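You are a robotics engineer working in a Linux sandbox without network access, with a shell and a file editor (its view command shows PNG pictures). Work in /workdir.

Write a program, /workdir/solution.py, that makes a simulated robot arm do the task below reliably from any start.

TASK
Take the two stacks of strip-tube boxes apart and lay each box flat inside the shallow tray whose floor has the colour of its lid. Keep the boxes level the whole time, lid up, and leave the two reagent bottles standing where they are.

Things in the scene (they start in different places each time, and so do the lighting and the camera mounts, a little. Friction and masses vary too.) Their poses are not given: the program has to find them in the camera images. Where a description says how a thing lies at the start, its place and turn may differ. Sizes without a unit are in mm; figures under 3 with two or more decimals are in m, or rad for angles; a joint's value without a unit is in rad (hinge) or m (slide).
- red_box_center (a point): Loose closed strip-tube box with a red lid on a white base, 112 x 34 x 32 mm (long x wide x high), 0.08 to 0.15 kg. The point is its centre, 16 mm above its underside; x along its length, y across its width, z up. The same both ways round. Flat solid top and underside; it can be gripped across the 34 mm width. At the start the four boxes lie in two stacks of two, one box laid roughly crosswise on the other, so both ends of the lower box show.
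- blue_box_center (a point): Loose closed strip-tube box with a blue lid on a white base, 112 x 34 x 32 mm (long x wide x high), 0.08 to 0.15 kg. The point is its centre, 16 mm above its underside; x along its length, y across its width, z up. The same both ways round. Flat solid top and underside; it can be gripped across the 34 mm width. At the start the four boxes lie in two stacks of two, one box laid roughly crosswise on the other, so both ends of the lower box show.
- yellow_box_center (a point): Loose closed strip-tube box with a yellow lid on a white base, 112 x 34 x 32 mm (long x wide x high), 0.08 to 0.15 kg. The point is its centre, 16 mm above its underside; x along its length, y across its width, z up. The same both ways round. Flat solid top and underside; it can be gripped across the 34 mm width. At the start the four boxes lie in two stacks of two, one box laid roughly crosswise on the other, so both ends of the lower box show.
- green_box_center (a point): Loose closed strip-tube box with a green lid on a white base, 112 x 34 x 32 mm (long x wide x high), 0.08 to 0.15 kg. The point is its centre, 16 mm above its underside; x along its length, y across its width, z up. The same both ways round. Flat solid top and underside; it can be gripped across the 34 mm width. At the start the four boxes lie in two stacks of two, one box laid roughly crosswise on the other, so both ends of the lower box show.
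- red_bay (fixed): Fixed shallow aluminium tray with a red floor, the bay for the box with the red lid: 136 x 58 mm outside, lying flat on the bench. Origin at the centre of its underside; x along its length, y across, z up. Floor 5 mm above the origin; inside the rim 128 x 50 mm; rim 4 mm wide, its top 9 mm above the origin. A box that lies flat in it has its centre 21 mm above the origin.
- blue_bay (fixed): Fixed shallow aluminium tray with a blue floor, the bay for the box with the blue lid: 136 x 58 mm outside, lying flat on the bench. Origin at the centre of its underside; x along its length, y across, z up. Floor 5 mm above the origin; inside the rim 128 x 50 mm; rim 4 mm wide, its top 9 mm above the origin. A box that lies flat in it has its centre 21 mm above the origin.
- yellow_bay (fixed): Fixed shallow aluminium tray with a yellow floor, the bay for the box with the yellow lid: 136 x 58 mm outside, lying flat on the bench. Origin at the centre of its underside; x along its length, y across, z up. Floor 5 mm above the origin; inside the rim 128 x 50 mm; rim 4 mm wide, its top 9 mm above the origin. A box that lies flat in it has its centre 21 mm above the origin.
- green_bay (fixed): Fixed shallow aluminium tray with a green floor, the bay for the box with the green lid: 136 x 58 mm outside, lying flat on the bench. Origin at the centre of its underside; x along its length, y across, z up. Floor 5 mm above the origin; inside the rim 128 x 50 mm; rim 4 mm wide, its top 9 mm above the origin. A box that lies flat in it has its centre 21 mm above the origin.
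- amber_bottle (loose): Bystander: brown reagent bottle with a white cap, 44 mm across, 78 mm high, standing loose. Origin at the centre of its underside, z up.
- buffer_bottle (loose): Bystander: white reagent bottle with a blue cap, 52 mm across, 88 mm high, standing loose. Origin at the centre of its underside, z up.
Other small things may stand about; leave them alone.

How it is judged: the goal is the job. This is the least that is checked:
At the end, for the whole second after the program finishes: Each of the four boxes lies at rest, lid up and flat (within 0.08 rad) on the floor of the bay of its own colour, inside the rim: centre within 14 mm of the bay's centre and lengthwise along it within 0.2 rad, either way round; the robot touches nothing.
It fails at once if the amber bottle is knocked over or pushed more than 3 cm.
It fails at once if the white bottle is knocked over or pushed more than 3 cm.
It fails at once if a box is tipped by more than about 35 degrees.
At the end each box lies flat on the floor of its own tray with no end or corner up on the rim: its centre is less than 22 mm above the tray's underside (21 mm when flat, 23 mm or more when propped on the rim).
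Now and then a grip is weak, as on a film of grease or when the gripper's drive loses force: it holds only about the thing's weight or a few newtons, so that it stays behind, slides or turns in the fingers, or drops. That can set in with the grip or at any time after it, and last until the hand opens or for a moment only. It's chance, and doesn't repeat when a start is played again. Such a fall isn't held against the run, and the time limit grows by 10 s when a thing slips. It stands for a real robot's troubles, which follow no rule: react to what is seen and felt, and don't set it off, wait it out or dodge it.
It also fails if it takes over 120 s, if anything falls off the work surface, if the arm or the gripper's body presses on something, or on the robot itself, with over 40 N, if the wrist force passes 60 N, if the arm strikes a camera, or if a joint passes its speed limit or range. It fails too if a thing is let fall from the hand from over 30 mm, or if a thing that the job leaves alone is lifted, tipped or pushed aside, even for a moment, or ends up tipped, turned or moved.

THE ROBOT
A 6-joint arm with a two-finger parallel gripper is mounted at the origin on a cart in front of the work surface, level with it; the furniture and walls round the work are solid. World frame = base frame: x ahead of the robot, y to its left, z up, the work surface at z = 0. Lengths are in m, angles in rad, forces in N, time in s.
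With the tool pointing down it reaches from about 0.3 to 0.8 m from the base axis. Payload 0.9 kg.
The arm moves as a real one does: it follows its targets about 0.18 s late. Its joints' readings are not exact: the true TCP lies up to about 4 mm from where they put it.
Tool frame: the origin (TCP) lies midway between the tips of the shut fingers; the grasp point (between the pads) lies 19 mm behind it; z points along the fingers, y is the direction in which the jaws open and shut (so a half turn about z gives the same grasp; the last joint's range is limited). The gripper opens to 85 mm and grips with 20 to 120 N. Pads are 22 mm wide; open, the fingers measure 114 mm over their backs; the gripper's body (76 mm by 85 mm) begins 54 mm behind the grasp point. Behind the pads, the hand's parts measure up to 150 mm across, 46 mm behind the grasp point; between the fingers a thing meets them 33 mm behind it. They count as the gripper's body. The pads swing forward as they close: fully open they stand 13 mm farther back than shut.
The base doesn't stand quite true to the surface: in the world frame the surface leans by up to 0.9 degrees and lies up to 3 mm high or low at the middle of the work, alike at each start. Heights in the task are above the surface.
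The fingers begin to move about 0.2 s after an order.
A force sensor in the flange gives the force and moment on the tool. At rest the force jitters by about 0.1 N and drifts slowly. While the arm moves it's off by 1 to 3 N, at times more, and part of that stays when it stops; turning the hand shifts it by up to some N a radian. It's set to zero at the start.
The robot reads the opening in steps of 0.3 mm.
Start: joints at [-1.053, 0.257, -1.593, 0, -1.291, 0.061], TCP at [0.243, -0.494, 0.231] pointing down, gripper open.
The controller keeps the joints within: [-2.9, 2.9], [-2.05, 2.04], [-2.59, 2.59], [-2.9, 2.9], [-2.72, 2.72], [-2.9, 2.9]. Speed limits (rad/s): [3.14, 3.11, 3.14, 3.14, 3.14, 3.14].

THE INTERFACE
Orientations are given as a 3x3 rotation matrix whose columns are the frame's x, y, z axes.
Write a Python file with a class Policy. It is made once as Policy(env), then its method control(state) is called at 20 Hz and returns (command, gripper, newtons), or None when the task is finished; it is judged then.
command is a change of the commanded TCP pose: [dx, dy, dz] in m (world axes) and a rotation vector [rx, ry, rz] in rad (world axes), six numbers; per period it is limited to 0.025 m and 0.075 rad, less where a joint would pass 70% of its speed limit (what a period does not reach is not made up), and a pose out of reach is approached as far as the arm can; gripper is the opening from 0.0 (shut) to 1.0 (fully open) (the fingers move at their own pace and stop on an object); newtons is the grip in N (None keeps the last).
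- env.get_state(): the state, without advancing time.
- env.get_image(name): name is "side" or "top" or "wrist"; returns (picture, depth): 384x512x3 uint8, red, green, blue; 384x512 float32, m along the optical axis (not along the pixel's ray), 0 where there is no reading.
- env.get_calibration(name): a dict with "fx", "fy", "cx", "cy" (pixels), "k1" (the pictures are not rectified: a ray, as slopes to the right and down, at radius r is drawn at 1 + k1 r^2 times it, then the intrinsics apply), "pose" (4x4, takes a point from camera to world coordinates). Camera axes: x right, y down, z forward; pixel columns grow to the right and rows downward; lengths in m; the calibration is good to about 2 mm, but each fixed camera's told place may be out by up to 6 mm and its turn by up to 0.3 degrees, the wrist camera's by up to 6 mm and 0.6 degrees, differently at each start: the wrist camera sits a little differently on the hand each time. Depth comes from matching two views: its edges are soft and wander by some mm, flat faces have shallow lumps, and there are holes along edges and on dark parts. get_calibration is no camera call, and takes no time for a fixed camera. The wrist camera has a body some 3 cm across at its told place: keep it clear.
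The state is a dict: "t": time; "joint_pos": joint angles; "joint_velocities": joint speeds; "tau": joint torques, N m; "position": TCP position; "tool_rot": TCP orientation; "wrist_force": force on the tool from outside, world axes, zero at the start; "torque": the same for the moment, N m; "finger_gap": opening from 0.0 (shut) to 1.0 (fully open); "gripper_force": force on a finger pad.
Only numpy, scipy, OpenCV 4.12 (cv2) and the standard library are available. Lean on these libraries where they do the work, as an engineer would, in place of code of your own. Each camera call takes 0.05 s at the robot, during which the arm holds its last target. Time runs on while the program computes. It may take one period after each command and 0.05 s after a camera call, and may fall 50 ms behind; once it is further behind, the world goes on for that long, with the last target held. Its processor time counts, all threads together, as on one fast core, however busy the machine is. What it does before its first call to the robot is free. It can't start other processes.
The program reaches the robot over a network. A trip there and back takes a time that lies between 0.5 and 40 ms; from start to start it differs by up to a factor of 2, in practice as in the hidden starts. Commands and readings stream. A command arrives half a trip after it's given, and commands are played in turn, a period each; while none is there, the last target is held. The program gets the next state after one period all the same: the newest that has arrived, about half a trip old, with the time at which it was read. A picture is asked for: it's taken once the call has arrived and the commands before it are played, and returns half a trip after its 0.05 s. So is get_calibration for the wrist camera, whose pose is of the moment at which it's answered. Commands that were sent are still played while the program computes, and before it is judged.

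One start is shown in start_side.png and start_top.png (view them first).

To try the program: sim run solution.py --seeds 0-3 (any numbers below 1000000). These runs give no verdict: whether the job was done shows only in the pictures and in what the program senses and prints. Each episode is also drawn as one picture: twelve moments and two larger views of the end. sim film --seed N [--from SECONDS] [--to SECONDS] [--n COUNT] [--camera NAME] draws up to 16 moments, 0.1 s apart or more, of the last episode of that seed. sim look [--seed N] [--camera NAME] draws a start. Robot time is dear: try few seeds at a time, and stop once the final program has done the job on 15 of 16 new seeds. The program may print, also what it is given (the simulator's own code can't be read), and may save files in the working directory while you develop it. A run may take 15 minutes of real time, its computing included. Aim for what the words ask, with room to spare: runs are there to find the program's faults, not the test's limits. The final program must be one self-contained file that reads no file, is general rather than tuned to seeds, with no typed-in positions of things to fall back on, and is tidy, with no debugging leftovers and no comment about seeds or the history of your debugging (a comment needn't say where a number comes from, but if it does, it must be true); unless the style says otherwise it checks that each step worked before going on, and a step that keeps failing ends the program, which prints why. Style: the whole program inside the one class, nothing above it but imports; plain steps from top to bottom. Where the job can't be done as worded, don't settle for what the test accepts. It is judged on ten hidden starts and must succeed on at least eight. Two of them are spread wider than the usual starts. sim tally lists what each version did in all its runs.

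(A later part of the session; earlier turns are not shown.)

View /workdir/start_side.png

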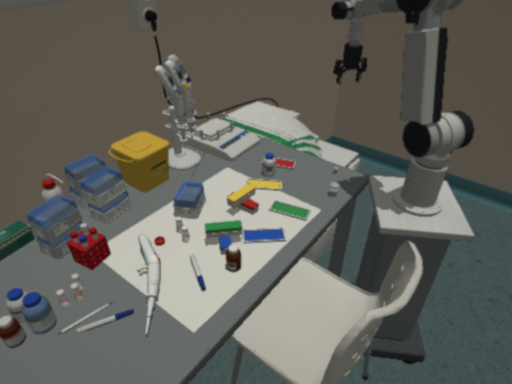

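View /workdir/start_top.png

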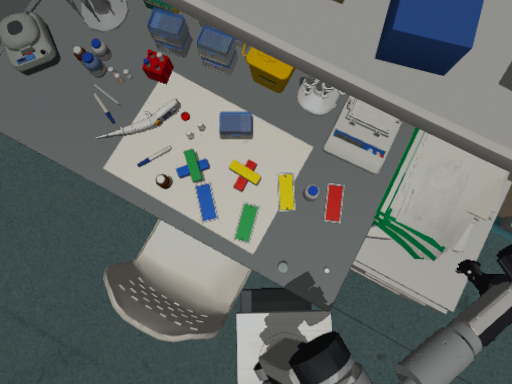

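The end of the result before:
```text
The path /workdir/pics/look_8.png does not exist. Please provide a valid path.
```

View /workdir/pics/look_4.png

```bash
cd /workdir; cat > exp.py <<'E'
import numpy as np, pickle
from scipy.spatial.transform import Rotation as Ro
def down(y): return np.array([[np.cos(y),np.sin(y),0],[np.sin(y),-np.cos(y),0],[0,0,-1]])
class Policy:
    def __init__(s, env):
        s.env=env; s.st=env.get_state(); s.p=s.st['position'].copy(); s.R=s.st['tool_rot'].copy(); s.g=1.; s.log=[]; s.ims=[]; s.gen=s.run()
    def control(s,st):
        s.st=st; s.log.append((st,s.p.copy(),s.g)); return next(s.gen,None)
    def wait(s,n):
        for i in range(n): yield np.zeros(6),s.g,40
    def move(s,p,yaw,T,w=10):
        d=np.r_[np.array(p)-s.p,Ro.from_matrix(down(yaw)@s.R.T).as_rotvec()]
        u=np.linspace(0,1,int(T*20)+1);u=u*u*(3-2*u)
        for k in np.diff(u):
            s.p=s.p+d[:3]*k; yield d*k,s.g,40
        s.R=down(yaw); yield from s.wait(w)
    def snap(s): s.ims.append((s.env.get_image('wrist'),s.env.get_calibration('wrist'),s.st))
    def run(s):
        def view(x,y,z,yaw): return np.array([x,y,z])+down(yaw)@[-.032,.017,-.1]
        yield from s.move([.43,-.15,.17],0,2)
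        yield from s.move(view(.429,.036,.005,0),0,1.5); s.snap()
        yield from s.move(view(.429,.036,.005,1.5),1.5,1.8); s.snap()
        yield from s.move(view(.62,.007,.066,-1.52),-1.52,3.5); s.snap()
        s.g=.7
        yield from s.move([.62,.007,.1],-1.52,1); s.snap()
        yield from s.move([.62,.007,.05],-1.52,1); s.snap()
        s.g=0; yield from s.wait(25); s.snap()
        yield from s.move([.62,.007,.085],-1.52,.7); s.snap()
        yield from s.move([.449,.274,.10],0,2.5); s.snap()
        yield from s.move([.449,.274,.035],0,1); s.snap()
        f0=s.st['wrist_force'][2]
        for i in range(100):
            if s.st['wrist_force'][2]-f0>4: break
            s.p[2]-=.0004; yield np.array([0,0,-.0004,0,0,0]),s.g,40
        yield from s.wait(10)
        s.g=.58; yield from s.wait(20)
        yield from s.move(view(.449,.274,.037,0),0,1.2); s.snap()
        pickle.dump((s.log,s.ims),open('/workdir/data/exp.pkl','wb'))
E
sim run exp.py --seeds 0; cat > v4.py <<'E'
from lib import *
np.set_printoptions(precision=4,suppress=True,linewidth=200)
log,ims=pickle.load(open('data/exp.pkl','rb'))
o=[]
for (im,dp),c,st in ims:
    P=cloud(dp,c);h=cv2.applyColorMap(np.clip((P[...,2]+.02)/.14*255,0,255).astype('u1'),cv2.COLORMAP_TURBO);h[dp==0]=0
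    o.append(np.vstack([im[...,::-1],h]))
cv2.imwrite('pics/a.png',cv2.resize(np.vstack([np.hstack(o[:5]),np.hstack(o[5:10])]),None,fx=.75,fy=.75,interpolation=cv2.INTER_AREA))
for st,p,g in log[::2]: print(round(st['t'],2),(st['position']-p)*1000,round(st['position'][2],4),np.round(st['wrist_force'],1),np.round(st['torque'],2),g,round(st['finger_gap']*85,1),round(st['gripper_force'],1), round(abs(st['joint_velocities']).max(),3))
E
python3 v4.py
```

View /workdir/pics/a.png

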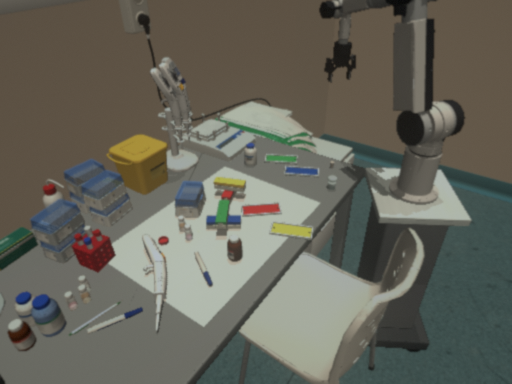

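```text
seed 0: ran (31.06 s)
  peaks (forces smoothed over 0.04 s; joint_speed as a share of its limit): {'wrist_N': 27.13, 'joint_speed': 0.4}
seed 0 drawn, picture: /workdir/pics/film_13_0.png
1 run
0.0 [0. 0. 0.] 0.2307 [0. 0. 0.] [-0. -0.  0.] 1.0 85.1 0.0 0.001
0.09 [-1.3599 -2.4774  0.43  ] 0.2307 [-0.2 -0.2  0.2] [-0.  0. -0.] 1.0 85.1 0.0 0.001
0.19 [-5.1141 -9.5549  1.9133] 0.231 [-0.5  0.1 -0.1] [-0.01  0.03 -0.  ] 1.0 85.1 0.0 0.034
0.29 [ -9.1601 -18.2184   4.3977] 0.2315 [-0.4 -1.6 -0.5] [-0.06  0.04 -0.  ] 1.0 85.1 0.0 0.122
0.39 [-13.1584 -25.0912   5.3229] 0.2298 [-1.7 -0.7  0.9] [-0.03  0.03  0.  ] 1.0 85.1 0.0 0.211
0.49 [-16.5366 -31.2223   6.2591] 0.2275 [-1.2  0.   0.2] [-0.02  0.06  0.  ] 1.0 85.1 0.0 0.267
0.59 [-19.3311 -36.6985   7.2695] 0.2249 [-2.2  0.2 -1.5] [-0.02  0.05 -0.01] 1.0 85.1 0.0 0.32
0.69 [-21.7248 -41.495    8.2503] 0.2219 [-2.9  0.1 -0. ] [-0.02  0.08  0.01] 1.0 85.1 0.0 0.382
0.79 [-23.6739 -45.4558   9.0602] 0.2184 [-2.4  0.3 -0.8] [-0.02  0.07  0.01] 1.0 85.1 0.0 0.444
0.89 [-25.1179 -48.3906   9.6591] 0.2146 [-2.8 -0.5 -1.9] [0.   0.1  0.01] 1.0 85.1 0.0 0.501
0.99 [-26.0126 -50.3014  10.0755] 0.2104 [-2.7  0.3 -0.9] [-0.01  0.09  0.01] 1.0 85.1 0.0 0.549
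1.09 [-26.3777 -51.1704  10.2838] 0.2061 [-3.7 -0.3 -0.1] [-0.02  0.13  0.02] 1.0 85.1 0.0 0.587
1.19 [-26.2218 -51.004   10.2926] 0.2017 [-3.7 -0.5 -0.4] [-0.01  0.14  0.03] 1.0 85.1 0.0 0.611
1.29 [-25.5478 -49.7757  10.0977] 0.1972 [-5.8 -1.6 -0.2] [-0.04  0.17  0.03] 1.0 85.1 0.0 0.62
1.39 [-24.3539 -47.4954   9.7077] 0.1928 [-5.2  0.2 -1.1] [-0.02  0.17  0.03] 1.0 85.1 0.0 0.612
1.49 [-22.6409 -44.1569   9.1262] 0.1886 [-4.7 -0.5 -0.2] [-0.03  0.17  0.03] 1.0 85.1 0.0 0.585
1.59 [-20.3771 -39.7578   8.6478] 0.185 [-6.2 -0.2  0.1] [-0.03  0.2   0.04] 1.0 85.1 0.0 0.541
1.69 [-17.3151 -34.396    9.1973] 0.1829 [-6.4 -2.1 -0.9] [-0.05  0.22  0.05] 1.0 85.1 0.0 0.481
1.79 [-13.7465 -27.9225   9.0056] 0.1807 [-6.9 -1.2 -1. ] [-0.05  0.21  0.05] 1.0 85.1 0.0 0.408
1.89 [ -9.9478 -20.2614   7.5881] 0.178 [-5.2 -1.6  0. ] [-0.05  0.2   0.05] 1.0 85.1 0.0 0.322
1.99 [ -6.0557 -11.5136   5.271 ] 0.1753 [-6.3 -1.7 -0.5] [-0.06  0.22  0.05] 1.0 85.1 0.0 0.219
2.09 [-3.2664 -4.629   2.4324] 0.1724 [-6.7 -2.  -0.9] [-0.06  0.23  0.06] 1.0 85.1 0.0 0.11
2.19 [-2.2129 -1.6831  0.6467] 0.1706 [-6.9 -2.4 -0.4] [-0.07  0.21  0.05] 1.0 85.1 0.0 0.037
2.29 [-1.7727 -0.8076 -0.0405] 0.17 [-7.9 -1.7 -0.3] [-0.07  0.27  0.06] 1.0 85.1 0.0 0.011
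2.39 [-1.0041 -0.6972  0.1676] 0.1702 [-7.2 -2.6 -1.2] [-0.09  0.26  0.07] 1.0 85.1 0.0 0.012
2.49 [-0.5284 -0.6359  0.3499] 0.1703 [-7.2 -2.9 -1. ] [-0.09  0.25  0.06] 1.0 85.1 0.0 0.005
2.59 [ 0.1476 -2.6714  1.2415] 0.1704 [-6.9 -2.5 -0.7] [-0.09  0.23  0.06] 1.0 85.1 0.0 0.006
2.69 [ 1.8558 -8.0521  3.5666] 0.1704 [-7.2 -2.8 -0.7] [-0.12  0.26  0.06] 1.0 85.1 0.0 0.047
2.79 [  4.7939 -14.6916   6.421 ] 0.1697 [-6.4 -2.5  0.2] [-0.11  0.21  0.06] 1.0 85.1 0.0 0.098
2.89 [  5.0805 -20.1869   7.1024] 0.1657 [-6.5 -3.5  0.1] [-0.1   0.21  0.06] 1.0 85.1 0.0 0.163
2.99 [  5.4499 -24.7709   8.9075] 0.1621 [-7.  -3.4 -0.5] [-0.11  0.23  0.06] 1.0 85.1 0.0 0.228
3.09 [  6.1422 -28.3784  10.9263] 0.158 [-6.9 -1.6  0.1] [-0.11  0.25  0.06] 1.0 85.1 0.0 0.282
3.19 [  6.669  -30.9057  12.2802] 0.153 [-6.7 -3.5  0.1] [-0.1   0.23  0.06] 1.0 85.1 0.0 0.326
3.29 [  7.0397 -32.3676  12.9809] 0.1472 [-6.7 -2.9 -0.6] [-0.1   0.23  0.06] 1.0 85.1 0.0 0.36
3.39 [  7.1541 -32.669   13.1516] 0.141 [-7.6 -2.9  0.1] [-0.09  0.25  0.06] 1.0 85.1 0.0 0.384
3.49 [  6.9968 -31.7805  12.8607] 0.1347 [-7.2 -1.8 -0.7] [-0.09  0.25  0.06] 1.0 85.1 0.0 0.392
3.59 [  6.5664 -29.6923  12.0904] 0.1285 [-6.7 -1.9 -0.6] [-0.08  0.22  0.05] 1.0 85.1 0.0 0.386
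3.69 [  5.8557 -26.411   10.8504] 0.1226 [-7.  -3.  -0.5] [-0.09  0.24  0.06] 1.0 85.1 0.0 0.363
3.79 [  4.8901 -21.9215   9.2119] 0.1174 [-6.7 -3.2 -0.1] [-0.09  0.23  0.05] 1.0 85.1 0.0 0.323
3.89 [  3.8196 -16.2418   7.4657] 0.1133 [-6.3 -2.2 -0.8] [-0.07  0.22  0.05] 1.0 85.1 0.0 0.264
3.99 [ 2.6389 -9.512   5.4478] 0.1104 [-7.2 -1.5  0.6] [-0.06  0.24  0.05] 1.0 85.1 0.0 0.185
4.09 [ 1.6445 -3.976   3.7335] 0.1087 [-6.7 -2.  -0.3] [-0.06  0.24  0.05] 1.0 85.1 0.0 0.099
4.19 [ 1.0467 -1.5869  2.5064] 0.1075 [-6.9 -2.5 -0.4] [-0.07  0.23  0.06] 1.0 85.1 0.0 0.044
4.29 [ 0.6257 -0.8657  1.5655] 0.1066 [-6.5 -2.5 -0.6] [-0.09  0.21  0.05] 1.0 85.1 0.0 0.017
4.39 [ 0.3972 -0.6495  1.0448] 0.106 [-6.9 -2.8 -1. ] [-0.1   0.24  0.06] 1.0 85.1 0.0 0.007
4.49 [ 0.2767 -0.5255  0.7866] 0.1058 [-6.8 -2.5 -0.9] [-0.1   0.22  0.05] 1.0 85.1 0.0 0.004
4.69 [-0.237  -0.1934  0.606 ] 0.1056 [-7.  -2.8 -0.3] [-0.1   0.24  0.06] 1.0 85.1 0.0 0.002
4.79 [-1.4815  0.2273  0.4605] 0.1055 [-7.2 -2.9 -0.6] [-0.09  0.24  0.06] 1.0 85.1 0.0 0.126
4.89 [-3.5699  0.8315 -0.105 ] 0.1049 [-6.6 -2.3 -0.3] [-0.08  0.22  0.06] 1.0 85.1 0.0 0.302
4.99 [-6.3615  1.6293 -1.1621] 0.1038 [-6.7 -3.1  0. ] [-0.1   0.25  0.06] 1.0 85.1 0.0 0.496
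5.09 [-7.8053  2.7121 -1.4312] 0.1036 [-7.9 -2.9 -0.9] [-0.1   0.26  0.07] 1.0 85.1 0.0 0.684
5.19 [-8.5584  3.3195 -1.3802] 0.1036 [-8.1 -4.9  0.1] [-0.13  0.27  0.07] 1.0 85.1 0.0 0.849
5.29 [-9.1391  3.6192 -1.3772] 0.1036 [-7.5 -4.1 -0.4] [-0.12  0.26  0.07] 1.0 85.1 0.0 0.986
5.39 [-9.484   3.8357 -1.3787] 0.1036 [-8.2 -4.3 -1. ] [-0.16  0.26  0.08] 1.0 85.1 0.0 1.093
5.49 [-9.5959  3.9673 -1.3798] 0.1036 [-8.2 -6.2  0.2] [-0.2   0.28  0.09] 1.0 85.1 0.0 1.17
5.59 [-9.4885  4.0376 -1.3864] 0.1036 [-9.9 -5.7  0.2] [-0.21  0.31  0.11] 1.0 85.1 0.0 1.215
5.69 [-9.1453  4.0491 -1.3976] 0.1036 [-8.4 -7.1  0.3] [-0.25  0.29  0.11] 1.0 85.1 0.0 1.231
5.79 [-8.8912  3.9568 -1.3966] 0.1036 [-7.7 -8.5 -0. ] [-0.26  0.27  0.1 ] 1.0 85.1 0.0 1.213
5.89 [-8.4693  3.7992 -1.4165] 0.1036 [-7.9 -9.6  0.1] [-0.31  0.25  0.12] 1.0 85.1 0.0 1.166
5.99 [-7.8405  3.5838 -1.4303] 0.1036 [-6.9 -7.9 -0.2] [-0.29  0.26  0.11] 1.0 85.1 0.0 1.089
6.09 [-7.0303  3.2961 -1.4476] 0.1036 [-6.8 -9.4 -1.2] [-0.34  0.23  0.12] 1.0 85.1 0.0 0.981
6.19 [-6.0325  2.9498 -1.4667] 0.1035 [ -7.  -11.3  -0.3] [-0.37  0.22  0.13] 1.0 85.1 0.0 0.843
6.29 [-4.8356  2.5376 -1.4861] 0.1035 [ -7.1 -10.9   0.2] [-0.35  0.22  0.12] 1.0 85.1 0.0 0.671
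6.39 [-3.448   2.0508 -1.5068] 0.1035 [ -6.3 -11.6  -0.4] [-0.39  0.2   0.13] 1.0 85.1 0.0 0.472
6.49 [-2.3197  1.6461 -1.5241] 0.1035 [ -6.6 -10.9  -0.5] [-0.37  0.22  0.12] 1.0 85.1 0.0 0.26
6.59 [-1.5435  1.1355 -1.0201] 0.104 [ -6.3 -10.8  -0.6] [-0.37  0.21  0.12] 1.0 85.1 0.0 0.115
6.69 [-0.6907  0.5065 -0.3147] 0.1047 [ -5.7 -10.4  -0.4] [-0.36  0.19  0.11] 1.0 85.1 0.0 0.047
6.79 [-0.2792  0.1303  0.0814] 0.1051 [ -6.5 -10.6  -0.7] [-0.36  0.22  0.12] 1.0 85.1 0.0 0.018
6.89 [-0.0861 -0.1091  0.2763] 0.1053 [ -6.4 -10.7  -0.2] [-0.35  0.21  0.11] 1.0 85.1 0.0 0.007
7.1 [-0.2993 -0.3642  0.309 ] 0.1055 [ -6.7 -10.2  -0.7] [-0.36  0.22  0.11] 1.0 85.1 0.0 0.003
7.2 [-1.2506 -0.5913 -0.0222] 0.1056 [-6.3 -9.9 -0.9] [-0.35  0.21  0.11] 1.0 85.1 0.0 0.07
7.3 [-2.4433 -0.9345 -0.4475] 0.1058 [ -6.  -11.6  -1. ] [-0.4   0.2   0.13] 1.0 85.1 0.0 0.169
7.4 [-3.6755 -1.3752 -0.9105] 0.1063 [ -6.2 -11.2  -0. ] [-0.39  0.21  0.12] 1.0 85.1 0.0 0.283
7.5 [-4.8791 -1.9011 -1.3759] 0.107 [ -6.1 -10.4   0.2] [-0.35  0.21  0.11] 1.0 85.1 0.0 0.398
7.6 [-6.0575 -2.5112 -1.8386] 0.1079 [ -6.2 -10.5  -1. ] [-0.37  0.2   0.12] 1.0 85.1 0.0 0.511
7.7 [-7.135  -3.1817 -2.258 ] 0.1091 [ -7.  -10.   -1.2] [-0.35  0.23  0.12] 1.0 85.1 0.0 0.618
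7.8 [-8.1265 -3.914  -2.6379] 0.1105 [-7.1 -9.7 -0.4] [-0.35  0.26  0.12] 1.0 85.1 0.0 0.718
7.9 [-9.0397 -4.4422 -3.0001] 0.112 [-7.4 -8.7 -0.2] [-0.33  0.24  0.12] 1.0 85.1 0.0 0.809
8.0 [-9.8567 -4.6812 -3.3193] 0.1138 [-8.6 -9.  -0.2] [-0.3   0.28  0.11] 1.0 85.1 0.0 0.892
8.1 [-10.6012  -4.8575  -3.6126] 0.1157 [-7.6 -8.1 -0.2] [-0.29  0.26  0.11] 1.0 85.1 0.0 0.967
8.2 [-11.2411  -5.0081  -3.867 ] 0.1177 [-9.  -7.6  0.2] [-0.27  0.29  0.11] 1.0 85.1 0.0 1.034
8.3 [-11.7999  -5.1249  -4.0888] 0.1199 [-7.8 -7.4 -0.6] [-0.25  0.29  0.11] 1.0 85.1 0.0 1.091
8.4 [-12.272   -5.231   -4.2795] 0.1222 [-8.7 -6.6  0.2] [-0.21  0.3   0.11] 1.0 85.1 0.0 1.141
8.5 [-12.6485  -5.3096  -4.4319] 0.1246 [-8.1 -4.9 -0.6] [-0.18  0.28  0.09] 1.0 85.1 0.0 1.183
8.6 [-12.9479  -5.3672  -4.556 ] 0.127 [-7.7 -6.1 -1. ] [-0.2   0.27  0.09] 1.0 85.1 0.0 1.216
8.7 [-13.1555  -5.3991  -4.6478] 0.1295 [-8.2 -4.6  0.2] [-0.14  0.28  0.08] 1.0 85.1 0.0 1.24
8.8 [-13.268   -5.4167  -4.704 ] 0.1321 [-7. -3. -1.] [-0.12  0.25  0.07] 1.0 85.1 0.0 1.257
8.9 [-13.3003  -5.4047  -4.7311] 0.1347 [-7.4 -3.9 -1. ] [-0.12  0.25  0.06] 1.0 85.1 0.0 1.264
9.0 [-13.2372  -5.3777  -4.7177] 0.1373 [-7.4 -2.9  0.3] [-0.09  0.25  0.06] 1.0 85.1 0.0 1.264
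9.1 [-13.0882  -5.3306  -4.6782] 0.1398 [-6.6 -1.5 -1. ] [-0.06  0.21  0.04] 1.0 85.1 0.0 1.255
9.2 [-12.8583  -5.273   -4.5992] 0.1424 [-5.3 -1.5 -0.8] [-0.03  0.19  0.04] 1.0 85.1 0.0 1.238
9.3 [-12.5287  -5.1902  -4.4899] 0.1449 [-5.  -0.8 -1. ] [-0.01  0.17  0.03] 1.0 85.1 0.0 1.214
9.4 [-12.1113  -5.0889  -4.3464] 0.1474 [-5.2 -0.8  0.3] [-0.03  0.16  0.02] 1.0 85.1 0.0 1.18
9.5 [-11.6133  -4.973   -4.171 ] 0.1497 [-3.8  0.5 -0.6] [0.01 0.11 0.02] 1.0 85.1 0.0 1.138
9.6 [-11.0192  -4.838   -3.9554] 0.152 [-1.5 -1.   0.7] [-0.02  0.09  0.01] 1.0 85.1 0.0 1.087
9.7 [-10.3394  -4.7006  -3.708 ] 0.1542 [-1.5  0.3 -0.8] [0.   0.06 0.01] 1.0 85.1 0.0 1.03
9.8 [-9.5696 -4.5234 -3.4353] 0.1562 [-0.7  0.6  0.1] [0.01 0.02 0.01] 1.0 85.1 0.0 0.963
9.9 [-8.7069 -4.3458 -3.1126] 0.1581 [-1.2  0.7 -0.4] [-0.    0.01  0.  ] 1.0 85.1 0.0 0.888
10.0 [-7.7576 -4.14   -2.7647] 0.1599 [-0.3  0.6 -1.2] [-0.02  0.02  0.  ] 1.0 85.1 0.0 0.805
10.1 [-6.7264 -3.9281 -2.3893] 0.1614 [ 1.2 -0.1  0.6] [ 0.   -0.04  0.  ] 1.0 85.1 0.0 0.713
10.2 [-5.6002 -3.6811 -1.9728] 0.1628 [ 0.1 -0.3 -1.3] [-0.03  0.   -0.01] 1.0 85.1 0.0 0.614
10.3 [-4.3895 -3.4271 -1.5197] 0.1639 [ 1.6 -0.7  0.3] [-0.01 -0.05 -0.01] 1.0 85.1 0.0 0.506
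10.4 [-3.0882 -3.1318 -1.0402] 0.1648 [ 1.5  0.1 -0.3] [-0.01 -0.06 -0.  ] 1.0 85.1 0.0 0.392
10.5 [-1.6966 -2.8336 -0.5152] 0.1655 [ 1.6 -0.6  0.1] [-0.03 -0.05  0.  ] 1.0 85.1 0.0 0.271
10.6 [-0.6606 -2.1251 -0.089 ] 0.1659 [ 2.4 -1.   0.3] [-0.03 -0.07 -0.01] 1.0 85.1 0.0 0.144
10.7 [-0.2378 -1.1403  0.1932] 0.1662 [ 2.6 -0.9  0.2] [-0.03 -0.08 -0.01] 1.0 85.1 0.0 0.063
10.8 [-0.0758 -0.5049  0.3743] 0.1664 [ 1.6 -1.  -0.1] [-0.03 -0.06 -0.01] 1.0 85.1 0.0 0.026
10.9 [ 0.0242 -0.2845  0.4966] 0.1665 [ 1.9 -0.6  0.3] [-0.02 -0.06 -0.01] 1.0 85.1 0.0 0.009
11.0 [ 0.0622 -0.1894  0.5253] 0.1665 [ 2.2 -0.6 -0.5] [-0.02 -0.07 -0.  ] 1.0 85.1 0.0 0.004
11.21 [-0.417   0.6692  2.3662] 0.1665 [ 1.7 -0.8 -0.6] [-0.04 -0.06 -0.01] 0.7 85.1 0.0 0.002
11.31 [-1.9023  2.9878  6.8756] 0.166 [ 1.4 -1.  -0.5] [-0.03 -0.05  0.  ] 0.7 85.1 0.0 0.019
11.41 [-3.6197  6.4654 12.0326] 0.1638 [ 2.1 -1.1 -0.6] [ 0.01 -0.05 -0.  ] 0.7 76.2 0.0 0.084
11.51 [-3.737   9.1335 16.3796] 0.1591 [ 2.  -0.3 -0.6] [ 0.01 -0.06 -0.  ] 0.7 62.3 0.0 0.115
11.61 [-3.586   9.8602 19.4088] 0.1524 [ 1.1 -0.8  0.4] [-0.   -0.05  0.  ] 0.7 59.6 0.0 0.142
11.71 [-3.6505  9.6372 20.4834] 0.1437 [ 2.6 -0.9  0.4] [-0.02 -0.1   0.01] 0.7 59.6 0.0 0.155
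11.81 [-4.1787  8.8321 19.4016] 0.1337 [ 1.7 -1.  -0.1] [-0.02 -0.06 -0.01] 0.7 59.6 0.0 0.156
11.91 [-4.0473  7.5906 17.0452] 0.1239 [ 2.8 -0.6  0.5] [-0.01 -0.08  0.  ] 0.7 59.6 0.0 0.149
12.01 [-3.3239  5.7675 13.3531] 0.1152 [ 1.9 -1.6 -1. ] [-0.03 -0.07 -0.01] 0.7 59.6 0.0 0.131
12.11 [-2.2414  3.2366  8.0795] 0.1081 [ 2.5 -0.7  0.5] [-0.02 -0.09 -0.  ] 0.7 59.6 0.0 0.098
12.21 [-1.2818  1.0821  3.3688] 0.1034 [ 1.8 -0.9  0. ] [-0.02 -0.08  0.  ] 0.7 59.6 0.0 0.053
12.31 [-0.7649  0.1616  1.3474] 0.1013 [ 1.5 -0.1  0.1] [-0.01 -0.06  0.  ] 0.7 59.6 0.0 0.022
12.41 [-0.4718 -0.0885  0.8008] 0.1008 [ 1.1 -0.2  0. ] [-0.01 -0.06  0.01] 0.7 59.6 0.0 0.009
12.51 [-0.3443 -0.162   0.6146] 0.1006 [2.1 0.  0.1] [-0.01 -0.08 -0.  ] 0.7 59.6 0.0 0.005
12.61 [-0.3253 -0.2063  0.4632] 0.1005 [ 2.1 -0.3  0.3] [-0.   -0.08  0.  ] 0.7 59.6 0.0 0.002
12.82 [-0.3294 -0.3053  1.6438] 0.1002 [ 2.2 -0.1 -0.1] [-0.   -0.08  0.  ] 0.7 59.6 0.0 0.002
12.92 [-0.0874 -0.314   5.0865] 0.0999 [ 1.9 -0.9  0.1] [-0.03 -0.07 -0.  ] 0.7 59.6 0.0 0.024
13.02 [ 0.7189 -0.2674  9.3107] 0.0985 [ 2.8 -1.3 -0. ] [-0.04 -0.08 -0.01] 0.7 59.6 0.0 0.054
13.12 [ 1.7391 -0.2082 13.0196] 0.0954 [ 1.8 -0.4  0.6] [-0.02 -0.08 -0.  ] 0.7 59.6 0.0 0.087
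13.22 [ 1.247  -0.2414 14.5741] 0.0896 [ 2.2 -1.1  0.1] [-0.03 -0.08 -0.01] 0.7 59.6 0.0 0.11
13.32 [ 0.7065 -0.2883 14.942 ] 0.0825 [ 1.8 -1.2  0.6] [-0.02 -0.05 -0.01] 0.7 59.6 0.0 0.125
13.42 [ 0.4335 -0.3031 14.4289] 0.0752 [1.8 0.2 0.2] [-0.   -0.06  0.01] 0.7 59.6 0.0 0.131
13.52 [ 0.2607 -0.3154 12.8495] 0.068 [1.7 0.3 0.4] [-0.02 -0.07  0.  ] 0.7 59.6 0.0 0.124
13.62 [ 0.1504 -0.3175 10.1605] 0.0616 [ 1.9 -0.9 -0.9] [-0.04 -0.07 -0.01] 0.7 59.6 0.0 0.107
13.72 [ 0.3816 -0.4144  6.5757] 0.0566 [ 2.8 -1.4  0.6] [-0.2  -0.15  0.03] 0.7 59.6 0.6 0.078
13.82 [ 0.207  -0.4438  3.1226] 0.0531 [ 2.4 -1.9  0.8] [-0.16 -0.11  0.02] 0.7 59.6 0.5 0.042
13.92 [ 0.1435 -0.443   1.5147] 0.0515 [ 1.6 -1.3  0.9] [-0.16 -0.09  0.03] 0.7 59.6 0.5 0.019
14.02 [ 0.2223 -0.4353  1.0548] 0.0511 [ 1.8 -1.   1.3] [-0.15 -0.08  0.02] 0.7 59.6 0.5 0.006
14.12 [ 0.2441 -0.4341  0.8856] 0.0509 [ 2.  -1.4  1.3] [-0.15 -0.07  0.03] 0.7 59.6 0.5 0.003
14.22 [ 0.2304 -0.4297  0.7662] 0.0508 [ 1.7 -1.2  1.2] [-0.15 -0.08  0.02] 0.7 59.6 0.5 0.001
14.42 [ 0.1896 -0.4368  0.6223] 0.0506 [ 1.9 -0.8  1.4] [-0.16 -0.09  0.03] 0 59.6 0.5 0.001
14.52 [ 0.1815 -0.44    0.5957] 0.0506 [ 1.6 -1.2  1.1] [-0.16 -0.09  0.02] 0 59.6 0.5 0.001
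14.62 [ 0.1584 -0.4285  0.5753] 0.0506 [ 1.6 -0.8  0.7] [-0.04 -0.03  0.  ] 0 50.1 0.2 0.001
14.72 [ 0.1586 -0.4243  0.5755] 0.0506 [ 1.7 -0.9  0.4] [-0.04 -0.05  0.  ] 0 35.3 0.1 0.003
14.82 [ 0.1562 -0.4268  0.5679] 0.0506 [ 1.5 -0.7 -0.1] [-0.03 -0.05 -0.01] 0 20.2 0.0 0.001
14.92 [ 0.159  -0.4231  0.5713] 0.0506 [ 1.8 -0.8 -0. ] [-0.03 -0.06 -0.01] 0 5.3 0.0 0.001
15.02 [ 0.155  -0.426   0.5687] 0.0506 [ 1.3 -0.8  0.1] [-0.02 -0.06 -0.  ] 0 0.0 0.0 0.001
15.12 [ 0.1553 -0.418   0.5675] 0.0506 [ 1.6 -0.8 -0.1] [-0.02 -0.05 -0.01] 0 0.0 0.0 0.0
15.22 [ 0.1555 -0.4315  0.5674] 0.0506 [ 1.6 -0.7 -0.1] [-0.02 -0.06 -0.01] 0 0.0 0.0 0.0
15.32 [ 0.157  -0.431   0.5651] 0.0506 [ 1.7 -0.9  0.2] [-0.03 -0.06 -0.01] 0 0.0 0.0 0.0
15.42 [ 0.1562 -0.419   0.5707] 0.0506 [ 1.  -0.8  0. ] [-0.03 -0.05 -0.  ] 0 0.0 0.0 0.001
15.52 [ 0.1553 -0.4309  0.569 ] 0.0506 [ 1.3 -1.1  0.1] [-0.03 -0.05 -0.01] 0 0.0 0.0 0.001
15.72 [ 0.1575 -0.4268  0.058 ] 0.0506 [ 1.5 -0.9  0.1] [-0.03 -0.05 -0.  ] 0 0.0 0.0 0.001
15.82 [ 0.1463 -0.4284 -3.5723] 0.0506 [ 1.5 -0.8 -0.2] [-0.03 -0.06 -0.01] 0 0.0 0.0 0.001
15.93 [ 0.1337 -0.4284 -9.6367] 0.0506 [ 1.9 -0.5 -0.4] [-0.02 -0.07 -0.  ] 0 0.0 0.0 0.017
16.02 [ -1.9029  -0.5654 -15.905 ] 0.0516 [ 2.6 -1.6 -0.5] [-0.04 -0.08 -0.01] 0 0.0 0.0 0.103
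16.12 [ -2.9596  -0.6365 -17.6662] 0.0571 [ 1.9 -0.7 -1.5] [-0.02 -0.04  0.  ] 0 0.0 0.0 0.122
16.23 [ -1.5366  -0.5497 -14.8893] 0.066 [ 2.5 -0.8 -0.4] [-0.02 -0.08 -0.  ] 0 0.0 0.0 0.125
16.32 [ -0.471   -0.4773 -10.3233] 0.0742 [ 1.5 -0.9 -0. ] [-0.03 -0.04 -0.  ] 0 0.0 0.0 0.114
16.43 [-0.0243 -0.4549 -4.8279] 0.0802 [ 1.8 -1.  -0.8] [-0.02 -0.07  0.  ] 0 0.0 0.0 0.079
16.52 [ 0.1344 -0.4467 -1.535 ] 0.0835 [ 2.4 -0.6 -0.5] [-0.03 -0.07 -0.  ] 0 0.0 0.0 0.038
16.62 [ 0.0414 -0.453  -0.3984] 0.0846 [ 2.  -0.4 -0.9] [-0.02 -0.06 -0.  ] 0 0.0 0.0 0.015
16.73 [-0.0352 -0.4499 -0.0569] 0.0849 [ 2.  -0.1 -1.3] [-0.01 -0.05  0.  ] 0 0.0 0.0 0.005
16.82 [-0.0123 -0.4537  0.1424] 0.0851 [ 2.2 -0.5 -1.1] [-0.02 -0.07 -0.  ] 0 0.0 0.0 0.003
17.03 [ 0.2833 -0.7572  0.3995] 0.0854 [ 2.2 -0.9 -0.7] [-0.03 -0.07 -0.  ] 0 0.0 0.0 0.002
17.13 [ 1.8933 -3.2152  0.3912] 0.0855 [ 2.1 -0.8 -0.6] [-0.03 -0.06 -0.  ] 0 0.0 0.0 0.005
17.23 [ 5.1564 -7.6226  0.9734] 0.0864 [ 2.  -1.8 -0.5] [-0.06 -0.06 -0.01] 0 0.0 0.0 0.079
17.33 [  8.3416 -11.7109   1.6675] 0.0875 [ 2.6 -1.4 -0.9] [-0.06 -0.09 -0.01] 0 0.0 0.0 0.148
17.43 [  9.7867 -15.1813   0.8128] 0.0871 [ 1.7 -1.6 -1.2] [-0.05 -0.07 -0.  ] 0 0.0 0.0 0.221
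17.53 [ 11.6871 -18.2484   0.1326] 0.087 [ 2.  -0.5 -2.3] [-0.04 -0.05 -0.01] 0 0.0 0.0 0.29
17.63 [ 13.5953 -21.1346  -0.1306] 0.0874 [ 1.8  0.3 -1.3] [-0.03 -0.05 -0.  ] 0 0.0 0.0 0.349
17.73 [ 15.4439 -23.8315  -0.2256] 0.088 [ 0.3 -0.4 -0.5] [-0.04 -0.03  0.  ] 0 0.0 0.0 0.402
17.83 [ 17.0305 -26.1756  -0.3138] 0.0887 [ 1.2  0.1 -0.5] [-0.01 -0.03 -0.  ] 0 0.0 0.0 0.449
17.93 [ 18.3436 -28.1033  -0.3827] 0.0895 [0.5 0.5 0.9] [-0.01 -0.03 -0.  ] 0 0.0 0.0 0.484
18.03 [ 19.3946 -29.6282  -0.4318] 0.0903 [-0.7 -0.1  0.4] [-0.   -0.01  0.  ] 0 0.0 0.0 0.511
18.13 [ 20.1743 -30.7501  -0.4595] 0.0911 [-1.5 -0.  -0.7] [0.   0.02 0.01] 0 0.0 0.0 0.532
18.23 [ 20.6877 -31.4649  -0.4635] 0.092 [-2.2 -1.5 -0.7] [-0.01  0.06  0.01] 0 0.0 0.0 0.544
18.33 [ 20.9261 -31.7639  -0.4522] 0.0929 [-1.2 -0.2  0.3] [-0.01  0.06  0.  ] 0 0.0 0.0 0.549
18.43 [ 20.8909 -31.6646  -0.4222] 0.0939 [-3.1 -0.1  0.8] [-0.01  0.07  0.01] 0 0.0 0.0 0.546
18.53 [ 20.578  -31.1589  -0.3802] 0.0948 [-3.4  0.   0.8] [0.   0.1  0.02] 0 0.0 0.0 0.537
18.63 [ 20.0001 -30.2477  -0.3083] 0.0957 [-3.6  0.2 -1. ] [-0.02  0.12  0.02] 0 0.0 0.0 0.522
18.73 [ 19.1498 -28.9373  -0.2232] 0.0965 [-4.1  0.1 -0.2] [-0.01  0.15  0.03] 0 0.0 0.0 0.501
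18.83 [ 18.02   -27.2183  -0.1154] 0.0974 [-4.7  0.8 -0.1] [-0.03  0.15  0.03] 0 0.0 0.0 0.474
18.93 [ 16.6116 -25.0847   0.0045] 0.0981 [-4.8 -0.3 -1.3] [-0.04  0.18  0.04] 0 0.0 0.0 0.44
19.03 [ 14.9366 -22.5458   0.1521] 0.0989 [-5.8 -1.2 -0.3] [-0.04  0.18  0.04] 0 0.0 0.0 0.402
19.13 [ 13.0161 -19.5818   0.3039] 0.0995 [-6.  -2.4 -0.8] [-0.06  0.19  0.04] 0 0.0 0.0 0.357
19.23 [ 10.8803 -16.1603   0.4892] 0.1001 [-7.5 -1.3  0.1] [-0.06  0.24  0.06] 0 0.0 0.0 0.306
19.33 [  8.4829 -12.3265   0.6556] 0.1005 [-7.4 -2.7 -1.3] [-0.08  0.24  0.06] 0 0.0 0.0 0.25
19.43 [ 5.7024 -8.1795  0.6219] 0.1006 [-6.6 -1.6 -0.2] [-0.06  0.23  0.05] 0 0.0 0.0 0.185
19.53 [ 2.8986 -4.0111  0.5929] 0.1006 [-6.2 -2.   0. ] [-0.06  0.2   0.04] 0 0.0 0.0 0.114
19.63 [ 1.3337 -1.6801  0.5791] 0.1006 [-6.5 -1.5  0.1] [-0.06  0.23  0.05] 0 0.0 0.0 0.054
19.73 [ 0.7493 -0.8543  0.5554] 0.1006 [-6.6 -2.4  0.6] [-0.07  0.22  0.05] 0 0.0 0.0 0.023
19.83 [ 0.5555 -0.6054  0.5393] 0.1005 [-6.6 -2.5 -0.1] [-0.09  0.22  0.05] 0 0.0 0.0 0.008
19.93 [ 0.4591 -0.4861  0.5327] 0.1005 [-6.7 -2.2 -0.4] [-0.09  0.22  0.06] 0 0.0 0.0 0.003
20.14 [ 0.3481 -0.3197  1.0112] 0.1005 [-6.8 -2.5  0.2] [-0.07  0.22  0.05] 0 0.0 0.0 0.001
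20.24 [ 0.2449 -0.3117  4.4348] 0.1005 [-6.6 -2.3  0.2] [-0.09  0.22  0.06] 0 0.0 0.0 0.004
20.34 [ 0.04   -0.4133 10.1927] 0.1 [-6.5 -3.1  0.1] [-0.1   0.23  0.06] 0 0.0 0.0 0.061
20.44 [ 0.8133  0.1673 16.2154] 0.0979 [-6.  -2.1  0.4] [-0.09  0.21  0.05] 0 0.0 0.0 0.11
20.54 [ 0.7664  0.1509 18.9152] 0.0913 [-6.5 -2.1  0.5] [-0.07  0.23  0.06] 0 0.0 0.0 0.15
20.64 [ 0.3552 -0.0213 19.5654] 0.0822 [-6.  -3.3 -0.6] [-0.09  0.21  0.06] 0 0.0 0.0 0.179
20.74 [ 0.1509 -0.1561 19.2198] 0.0725 [-7.7 -2.7 -0.4] [-0.08  0.23  0.06] 0 0.0 0.0 0.192
20.84 [ 0.0731 -0.2157 17.778 ] 0.0629 [-6.8 -2.9 -0. ] [-0.1   0.23  0.06] 0 0.0 0.0 0.189
20.94 [ 0.0116 -0.2481 14.9857] 0.0539 [-6.9 -2.8 -0.2] [-0.07  0.22  0.06] 0 0.0 0.0 0.171
21.04 [-0.048  -0.2915 10.7329] 0.0462 [-7.4 -3.  -0.3] [-0.1   0.23  0.05] 0 0.0 0.0 0.137
21.14 [-0.1004 -0.3288  5.4891] 0.0405 [-6.7 -1.8  0.1] [-0.08  0.22  0.05] 0 0.0 0.0 0.09
21.24 [-0.0978 -0.3284  2.3862] 0.0374 [-6.6 -2.5  0.5] [-0.08  0.23  0.05] 0 0.0 0.0 0.042
21.34 [ 0.0648 -0.2088  1.3334] 0.0363 [-7.1 -1.9  0.4] [-0.05  0.24  0.06] 0 0.0 0.0 0.017
21.44 [ 0.1863 -0.123   1.04  ] 0.036 [-7.  -1.5  0.6] [-0.05  0.23  0.06] 0 0.0 0.0 0.007
21.54 [ 0.2037 -0.1156  0.8883] 0.0359 [-6.9 -1.7  0.2] [-0.06  0.23  0.06] 0 0.0 0.0 0.002
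21.74 [ 0.1326 -0.1655  1.051 ] 0.0357 [-6.8 -1.9 -0.2] [-0.06  0.23  0.06] 0 0.0 0.0 0.001
21.84 [ 0.1383 -0.155   1.7018] 0.0355 [-6.5 -1.5  0.1] [-0.05  0.23  0.06] 0 0.0 0.0 0.008
21.94 [ 0.1303 -0.1601  1.9988] 0.035 [-6.7 -1.6  0.4] [-0.06  0.23  0.06] 0 0.0 0.0 0.012
22.04 [ 0.0849 -0.1912  2.0527] 0.0343 [-7.  -1.8  0.2] [-0.06  0.23  0.06] 0 0.0 0.0 0.016
22.14 [ 0.0643 -0.2103  2.0596] 0.0335 [-6.5 -2.1  0. ] [-0.08  0.23  0.06] 0 0.0 0.0 0.016
22.24 [ 0.0627 -0.2084  2.0738] 0.0327 [-7.2 -1.8 -0.1] [-0.07  0.24  0.06] 0 0.0 0.0 0.015
22.34 [ 0.0668 -0.2065  2.0864] 0.0319 [-6.4 -1.8 -0.2] [-0.07  0.23  0.06] 0 0.0 0.0 0.017
22.44 [ 0.0741 -0.2073  2.0941] 0.0311 [-6.5 -1.7 -0. ] [-0.06  0.22  0.06] 0 0.0 0.0 0.015
22.54 [ 0.0735 -0.2095  2.0978] 0.0303 [-6.4 -2.4 -0.1] [-0.08  0.22  0.06] 0 0.0 0.0 0.017
22.64 [ 0.0755 -0.2014  2.1007] 0.0295 [-7.  -2.6 -0.2] [-0.09  0.23  0.06] 0 0.0 0.0 0.017
22.74 [ 0.0747 -0.2005  2.1042] 0.0287 [-6.5 -2.6 -0.2] [-0.09  0.22  0.06] 0 0.0 0.0 0.016
22.84 [ 0.0722 -0.2031  2.1032] 0.0279 [-6.4 -1.8  0.1] [-0.06  0.22  0.06] 0 0.0 0.0 0.017
22.94 [ 0.0716 -0.1987  2.1048] 0.0271 [-6.6 -1.8  0.3] [-0.07  0.22  0.05] 0 0.0 0.0 0.016
23.04 [ 0.078  -0.2013  2.109 ] 0.0263 [-6.6 -2.9  0.4] [-0.11  0.23  0.06] 0 0.0 0.0 0.017
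23.14 [ 0.0774 -0.2041  2.1093] 0.0255 [-6.5 -2.5 -0.2] [-0.09  0.22  0.05] 0 0.0 0.0 0.016
23.24 [ 0.0774 -0.1958  2.1118] 0.0247 [-7.4 -2.4  0.4] [-0.06  0.25  0.06] 0 0.0 0.0 0.016
23.34 [ 0.0734 -0.2017  2.1072] 0.0239 [-6.6 -2.1 -0.2] [-0.07  0.23  0.05] 0 0.0 0.0 0.018
23.44 [ 0.0777 -0.1961  2.108 ] 0.0231 [-7.1 -1.7 -0. ] [-0.07  0.23  0.06] 0 0.0 0.0 0.015
23.54 [ 0.0752 -0.1977  2.1059] 0.0223 [-6.7 -2.   0.4] [-0.08  0.22  0.05] 0 0.0 0.0 0.015
23.64 [ 0.0707 -0.2071  2.0994] 0.0215 [-7. -3.  0.] [-0.11  0.24  0.06] 0 0.0 0.0 0.016
23.74 [ 0.0795 -0.1962  2.1115] 0.0207 [-6.8 -2.7 -0.2] [-0.1   0.23  0.06] 0 0.0 0.0 0.016
23.84 [ 0.0791 -0.193   2.1106] 0.0199 [-6.6 -2.5  0. ] [-0.09  0.23  0.05] 0 0.0 0.0 0.014
23.94 [ 0.07   -0.1958  2.1039] 0.0191 [-6.2 -1.9  0. ] [-0.07  0.24  0.06] 0 0.0 0.0 0.016
24.04 [ 0.0747 -0.1995  2.1052] 0.0183 [-6.6 -2.2 -0.9] [-0.09  0.22  0.05] 0 0.0 0.0 0.016
24.14 [ 0.0723 -0.2006  2.1039] 0.0175 [-6.4 -2.4 -0.3] [-0.08  0.21  0.06] 0 0.0 0.0 0.016
24.24 [ 0.0677 -0.1976  2.1028] 0.0167 [-5.7 -2.8 -0. ] [-0.09  0.2   0.05] 0 0.0 0.0 0.015
24.34 [ 0.0691 -0.2043  2.102 ] 0.0159 [-6.3 -3.5  0.4] [-0.1   0.2   0.05] 0 0.0 0.0 0.016
24.44 [ 0.0873 -0.2224  2.1093] 0.0151 [-7.  -3.   0.6] [-0.1   0.23  0.06] 0 0.0 0.0 0.016
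24.54 [ 0.1481 -0.2724  2.1238] 0.0143 [-7.1 -2.   0.2] [-0.07  0.24  0.06] 0 0.0 0.0 0.017
24.64 [ 0.1417 -0.2763  2.1222] 0.0135 [-7.2 -1.8  0.3] [-0.06  0.24  0.07] 0 0.0 0.0 0.015
24.74 [ 0.1419 -0.2685  2.1258] 0.0127 [-8.  -2.3  0.3] [-0.07  0.26  0.07] 0 0.0 0.0 0.014
24.84 [ 0.1387 -0.2749  2.1174] 0.0119 [-6.6 -1.9  0.3] [-0.07  0.24  0.06] 0 0.0 0.0 0.016
24.94 [ 0.1461 -0.2711  2.1266] 0.0111 [-6.9 -2.  -0.3] [-0.07  0.24  0.06] 0 0.0 0.0 0.017
25.04 [ 0.1404 -0.2694  2.1185] 0.0103 [-6.8 -2.9 -0.3] [-0.09  0.23  0.05] 0 0.0 0.0 0.015
25.14 [ 0.1348 -0.2755  2.1153] 0.0095 [-6.7 -2.6 -0.1] [-0.08  0.22  0.06] 0 0.0 0.0 0.017
25.24 [ 0.1429 -0.2633  2.1272] 0.0087 [-6.9 -2.8  0. ] [-0.09  0.24  0.06] 0 0.0 0.0 0.018
25.34 [ 0.139  -0.2634  2.1255] 0.0079 [-7.2 -1.9 -0.3] [-0.08  0.24  0.06] 0 0.0 0.0 0.015
25.44 [ 0.1373 -0.2684  2.1222] 0.0071 [-6.5 -2.1 -0.1] [-0.07  0.22  0.05] 0 0.0 0.0 0.017
25.54 [ 0.1339 -0.275   2.1192] 0.0063 [-7.  -2.4  0.6] [-0.07  0.24  0.06] 0 0.0 0.0 0.017
25.64 [ 0.1432 -0.2662  2.1254] 0.0055 [-6.9 -2.1  0.2] [-0.07  0.23  0.05] 0 0.0 0.0 0.016
25.74 [ 0.1369 -0.2722  2.1201] 0.0047 [-6.6 -2.   1. ] [-0.07  0.24  0.06] 0 0.0 0.0 0.017
25.84 [ 0.1337 -0.265   2.1205] 0.0039 [-7.1 -2.3  0.7] [-0.07  0.24  0.06] 0 0.0 0.0 0.015
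25.94 [ 0.1334 -0.2701  2.1148] 0.0031 [-6.6 -2.6  0.4] [-0.08  0.22  0.06] 0 0.0 0.0 0.014
26.04 [ 0.1398 -0.2662  2.1227] 0.0023 [-6.7 -2.4  1.4] [-0.06  0.22  0.06] 0 0.0 0.0 0.017
26.14 [ 0.1368 -0.2727  2.1234] 0.0015 [-6.4 -2.8 -0. ] [-0.09  0.23  0.05] 0 0.0 0.0 0.017
26.24 [ 0.1374 -0.2709  2.1165] 0.0007 [-7.3 -2.7  0.2] [-0.09  0.24  0.06] 0 0.0 0.0 0.018
26.34 [ 0.1296 -0.2753  2.112 ] -0.0001 [-7.  -2.9 -0.5] [-0.09  0.24  0.06] 0 0.0 0.0 0.015
26.44 [ 0.1509 -0.2637  2.257 ] -0.0007 [-8.  -3.5  7.7] [-0.23  0.36  0.06] 0 0.0 3.8 0.007
26.54 [ 0.1743 -0.2543  2.1651] -0.0008 [-9.4 -4.  13. ] [-0.38  0.61  0.05] 0 0.0 6.4 0.002
26.64 [ 0.2044 -0.2606  2.1119] -0.0009 [-10.6  -4.4  15.7] [-0.38  0.81  0.05] 0 -0.0 8.0 0.001
26.74 [ 0.2149 -0.2604  2.0953] -0.0009 [-11.2  -4.3  16.7] [-0.42  0.88  0.05] 0 0.0 8.4 0.0
26.84 [ 0.2155 -0.254   2.0842] -0.0009 [-11.3  -4.6  17.3] [-0.44  0.9   0.05] 0 0.0 8.6 0.002
26.94 [ 0.212  -0.2519  2.0843] -0.0009 [-11.5  -4.3  17.1] [-0.45  0.91  0.04] 0 0.0 8.7 0.0
27.04 [ 0.2168 -0.2539  2.0815] -0.0009 [-11.4  -4.8  17.7] [-0.44  0.91  0.05] 0.58 0.0 8.7 0.001
27.14 [ 0.2199 -0.2494  2.0872] -0.0009 [-11.5  -4.9  17.1] [-0.45  0.91  0.05] 0.58 0.0 8.7 0.001
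27.24 [1.083  1.9728 2.232 ] -0.0008 [-12.9  15.   22.4] [3.17 1.45 0.1 ] 0.58 9.5 11.3 0.077
27.34 [1.6622 3.745  2.3376] -0.0007 [-6.2  7.7  9.6] [1.74 0.16 0.09] 0.58 24.3 5.2 0.006
27.44 [0.964  2.4124 1.3239] -0.0017 [-6.8 -2.5  0.3] [-0.09  0.21  0.05] 0.58 39.4 0.0 0.029
27.54 [-0.3041  1.4887  0.2706] -0.0027 [-6.6 -2.1  0.1] [-0.07  0.23  0.06] 0.58 49.2 0.0 0.011
27.64 [-0.4421  1.0827  0.1705] -0.0028 [-7.2 -1.8 -0.3] [-0.06  0.24  0.06] 0.58 49.2 0.0 0.009
27.74 [-0.3299  0.5167  0.1691] -0.0028 [-7.1 -2.3 -0.5] [-0.08  0.24  0.06] 0.58 49.2 0.0 0.01
27.84 [-0.2217  0.0818  0.1662] -0.0028 [-7.4 -2.1 -0.3] [-0.07  0.24  0.06] 0.58 49.2 0.0 0.006
27.94 [-0.1586 -0.1784  0.1712] -0.0028 [-7.4 -2.3 -0.2] [-0.07  0.25  0.06] 0.58 49.2 0.0 0.003
28.04 [ 0.5091 -0.0265 -2.5764] -0.0028 [-7.2 -2.2  0.3] [-0.07  0.25  0.07] 0.58 49.2 0.0 0.007
28.14 [  1.6315   0.3922 -10.2766] -0.0029 [-6.5 -1.2 -0.7] [-0.05  0.22  0.06] 0.58 49.2 0.0 0.041
28.24 [  2.2953   0.4145 -19.7257] -0.0009 [-7.1 -2.2 -2.1] [-0.07  0.23  0.06] 0.58 49.2 0.0 0.125
28.34 [  4.3657   1.2982 -25.5977] 0.0077 [-6.4 -1.5 -1. ] [-0.07  0.19  0.05] 0.58 49.2 0.0 0.24
28.44 [  6.5344   2.1772 -29.2121] 0.0204 [-7.5 -2.3 -1.6] [-0.07  0.22  0.06] 0.58 49.2 0.0 0.303
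28.54 [  8.0209   2.5418 -31.6139] 0.0354 [-6.6 -2.8 -1.1] [-0.08  0.22  0.06] 0.58 49.2 0.0 0.336
28.64 [  8.8487   2.4388 -32.8152] 0.0515 [-6.5 -2.1 -0.9] [-0.07  0.21  0.05] 0.58 49.2 0.0 0.351
28.74 [  9.0423   2.1889 -32.3011] 0.0684 [-7.9 -1.4  0.1] [-0.05  0.24  0.07] 0.58 49.2 0.0 0.353
28.84 [  8.6273   1.9495 -29.8373] 0.0853 [-7.1 -2.5 -1.1] [-0.07  0.24  0.06] 0.58 49.2 0.0 0.335
28.94 [  7.6426   1.4559 -25.4722] 0.1012 [-6.1 -1.7  0.7] [-0.08  0.22  0.06] 0.58 49.2 0.0 0.3
29.04 [  5.587    0.5986 -19.634 ] 0.1146 [-6.4 -2.5 -1.2] [-0.11  0.23  0.05] 0.58 49.2 0.0 0.254
29.14 [  2.6754  -0.3939 -12.2612] 0.1247 [-6.  -3.1 -0.3] [-0.1   0.24  0.05] 0.58 49.2 0.0 0.184
29.24 [ 0.3165 -1.153  -5.8338] 0.1312 [-6.7 -3.1 -0.7] [-0.1   0.23  0.05] 0.58 49.2 0.0 0.101
29.34 [-0.1639 -0.9949 -2.4023] 0.1346 [-6.8 -1.8  0.2] [-0.08  0.23  0.06] 0.58 49.2 0.0 0.044
29.44 [-0.2507 -0.83   -1.0977] 0.1359 [-6.8 -2.3 -1.1] [-0.09  0.23  0.06] 0.58 49.2 0.0 0.017
29.54 [-0.2146 -0.7076 -0.526 ] 0.1365 [-7.2 -1.8 -0.9] [-0.08  0.24  0.06] 0.58 49.2 0.0 0.008
29.64 [-0.1012 -0.5841 -0.1329] 0.1369 [-6.7 -2.2 -1.5] [-0.09  0.23  0.07] 0.58 49.2 0.0 0.005
```

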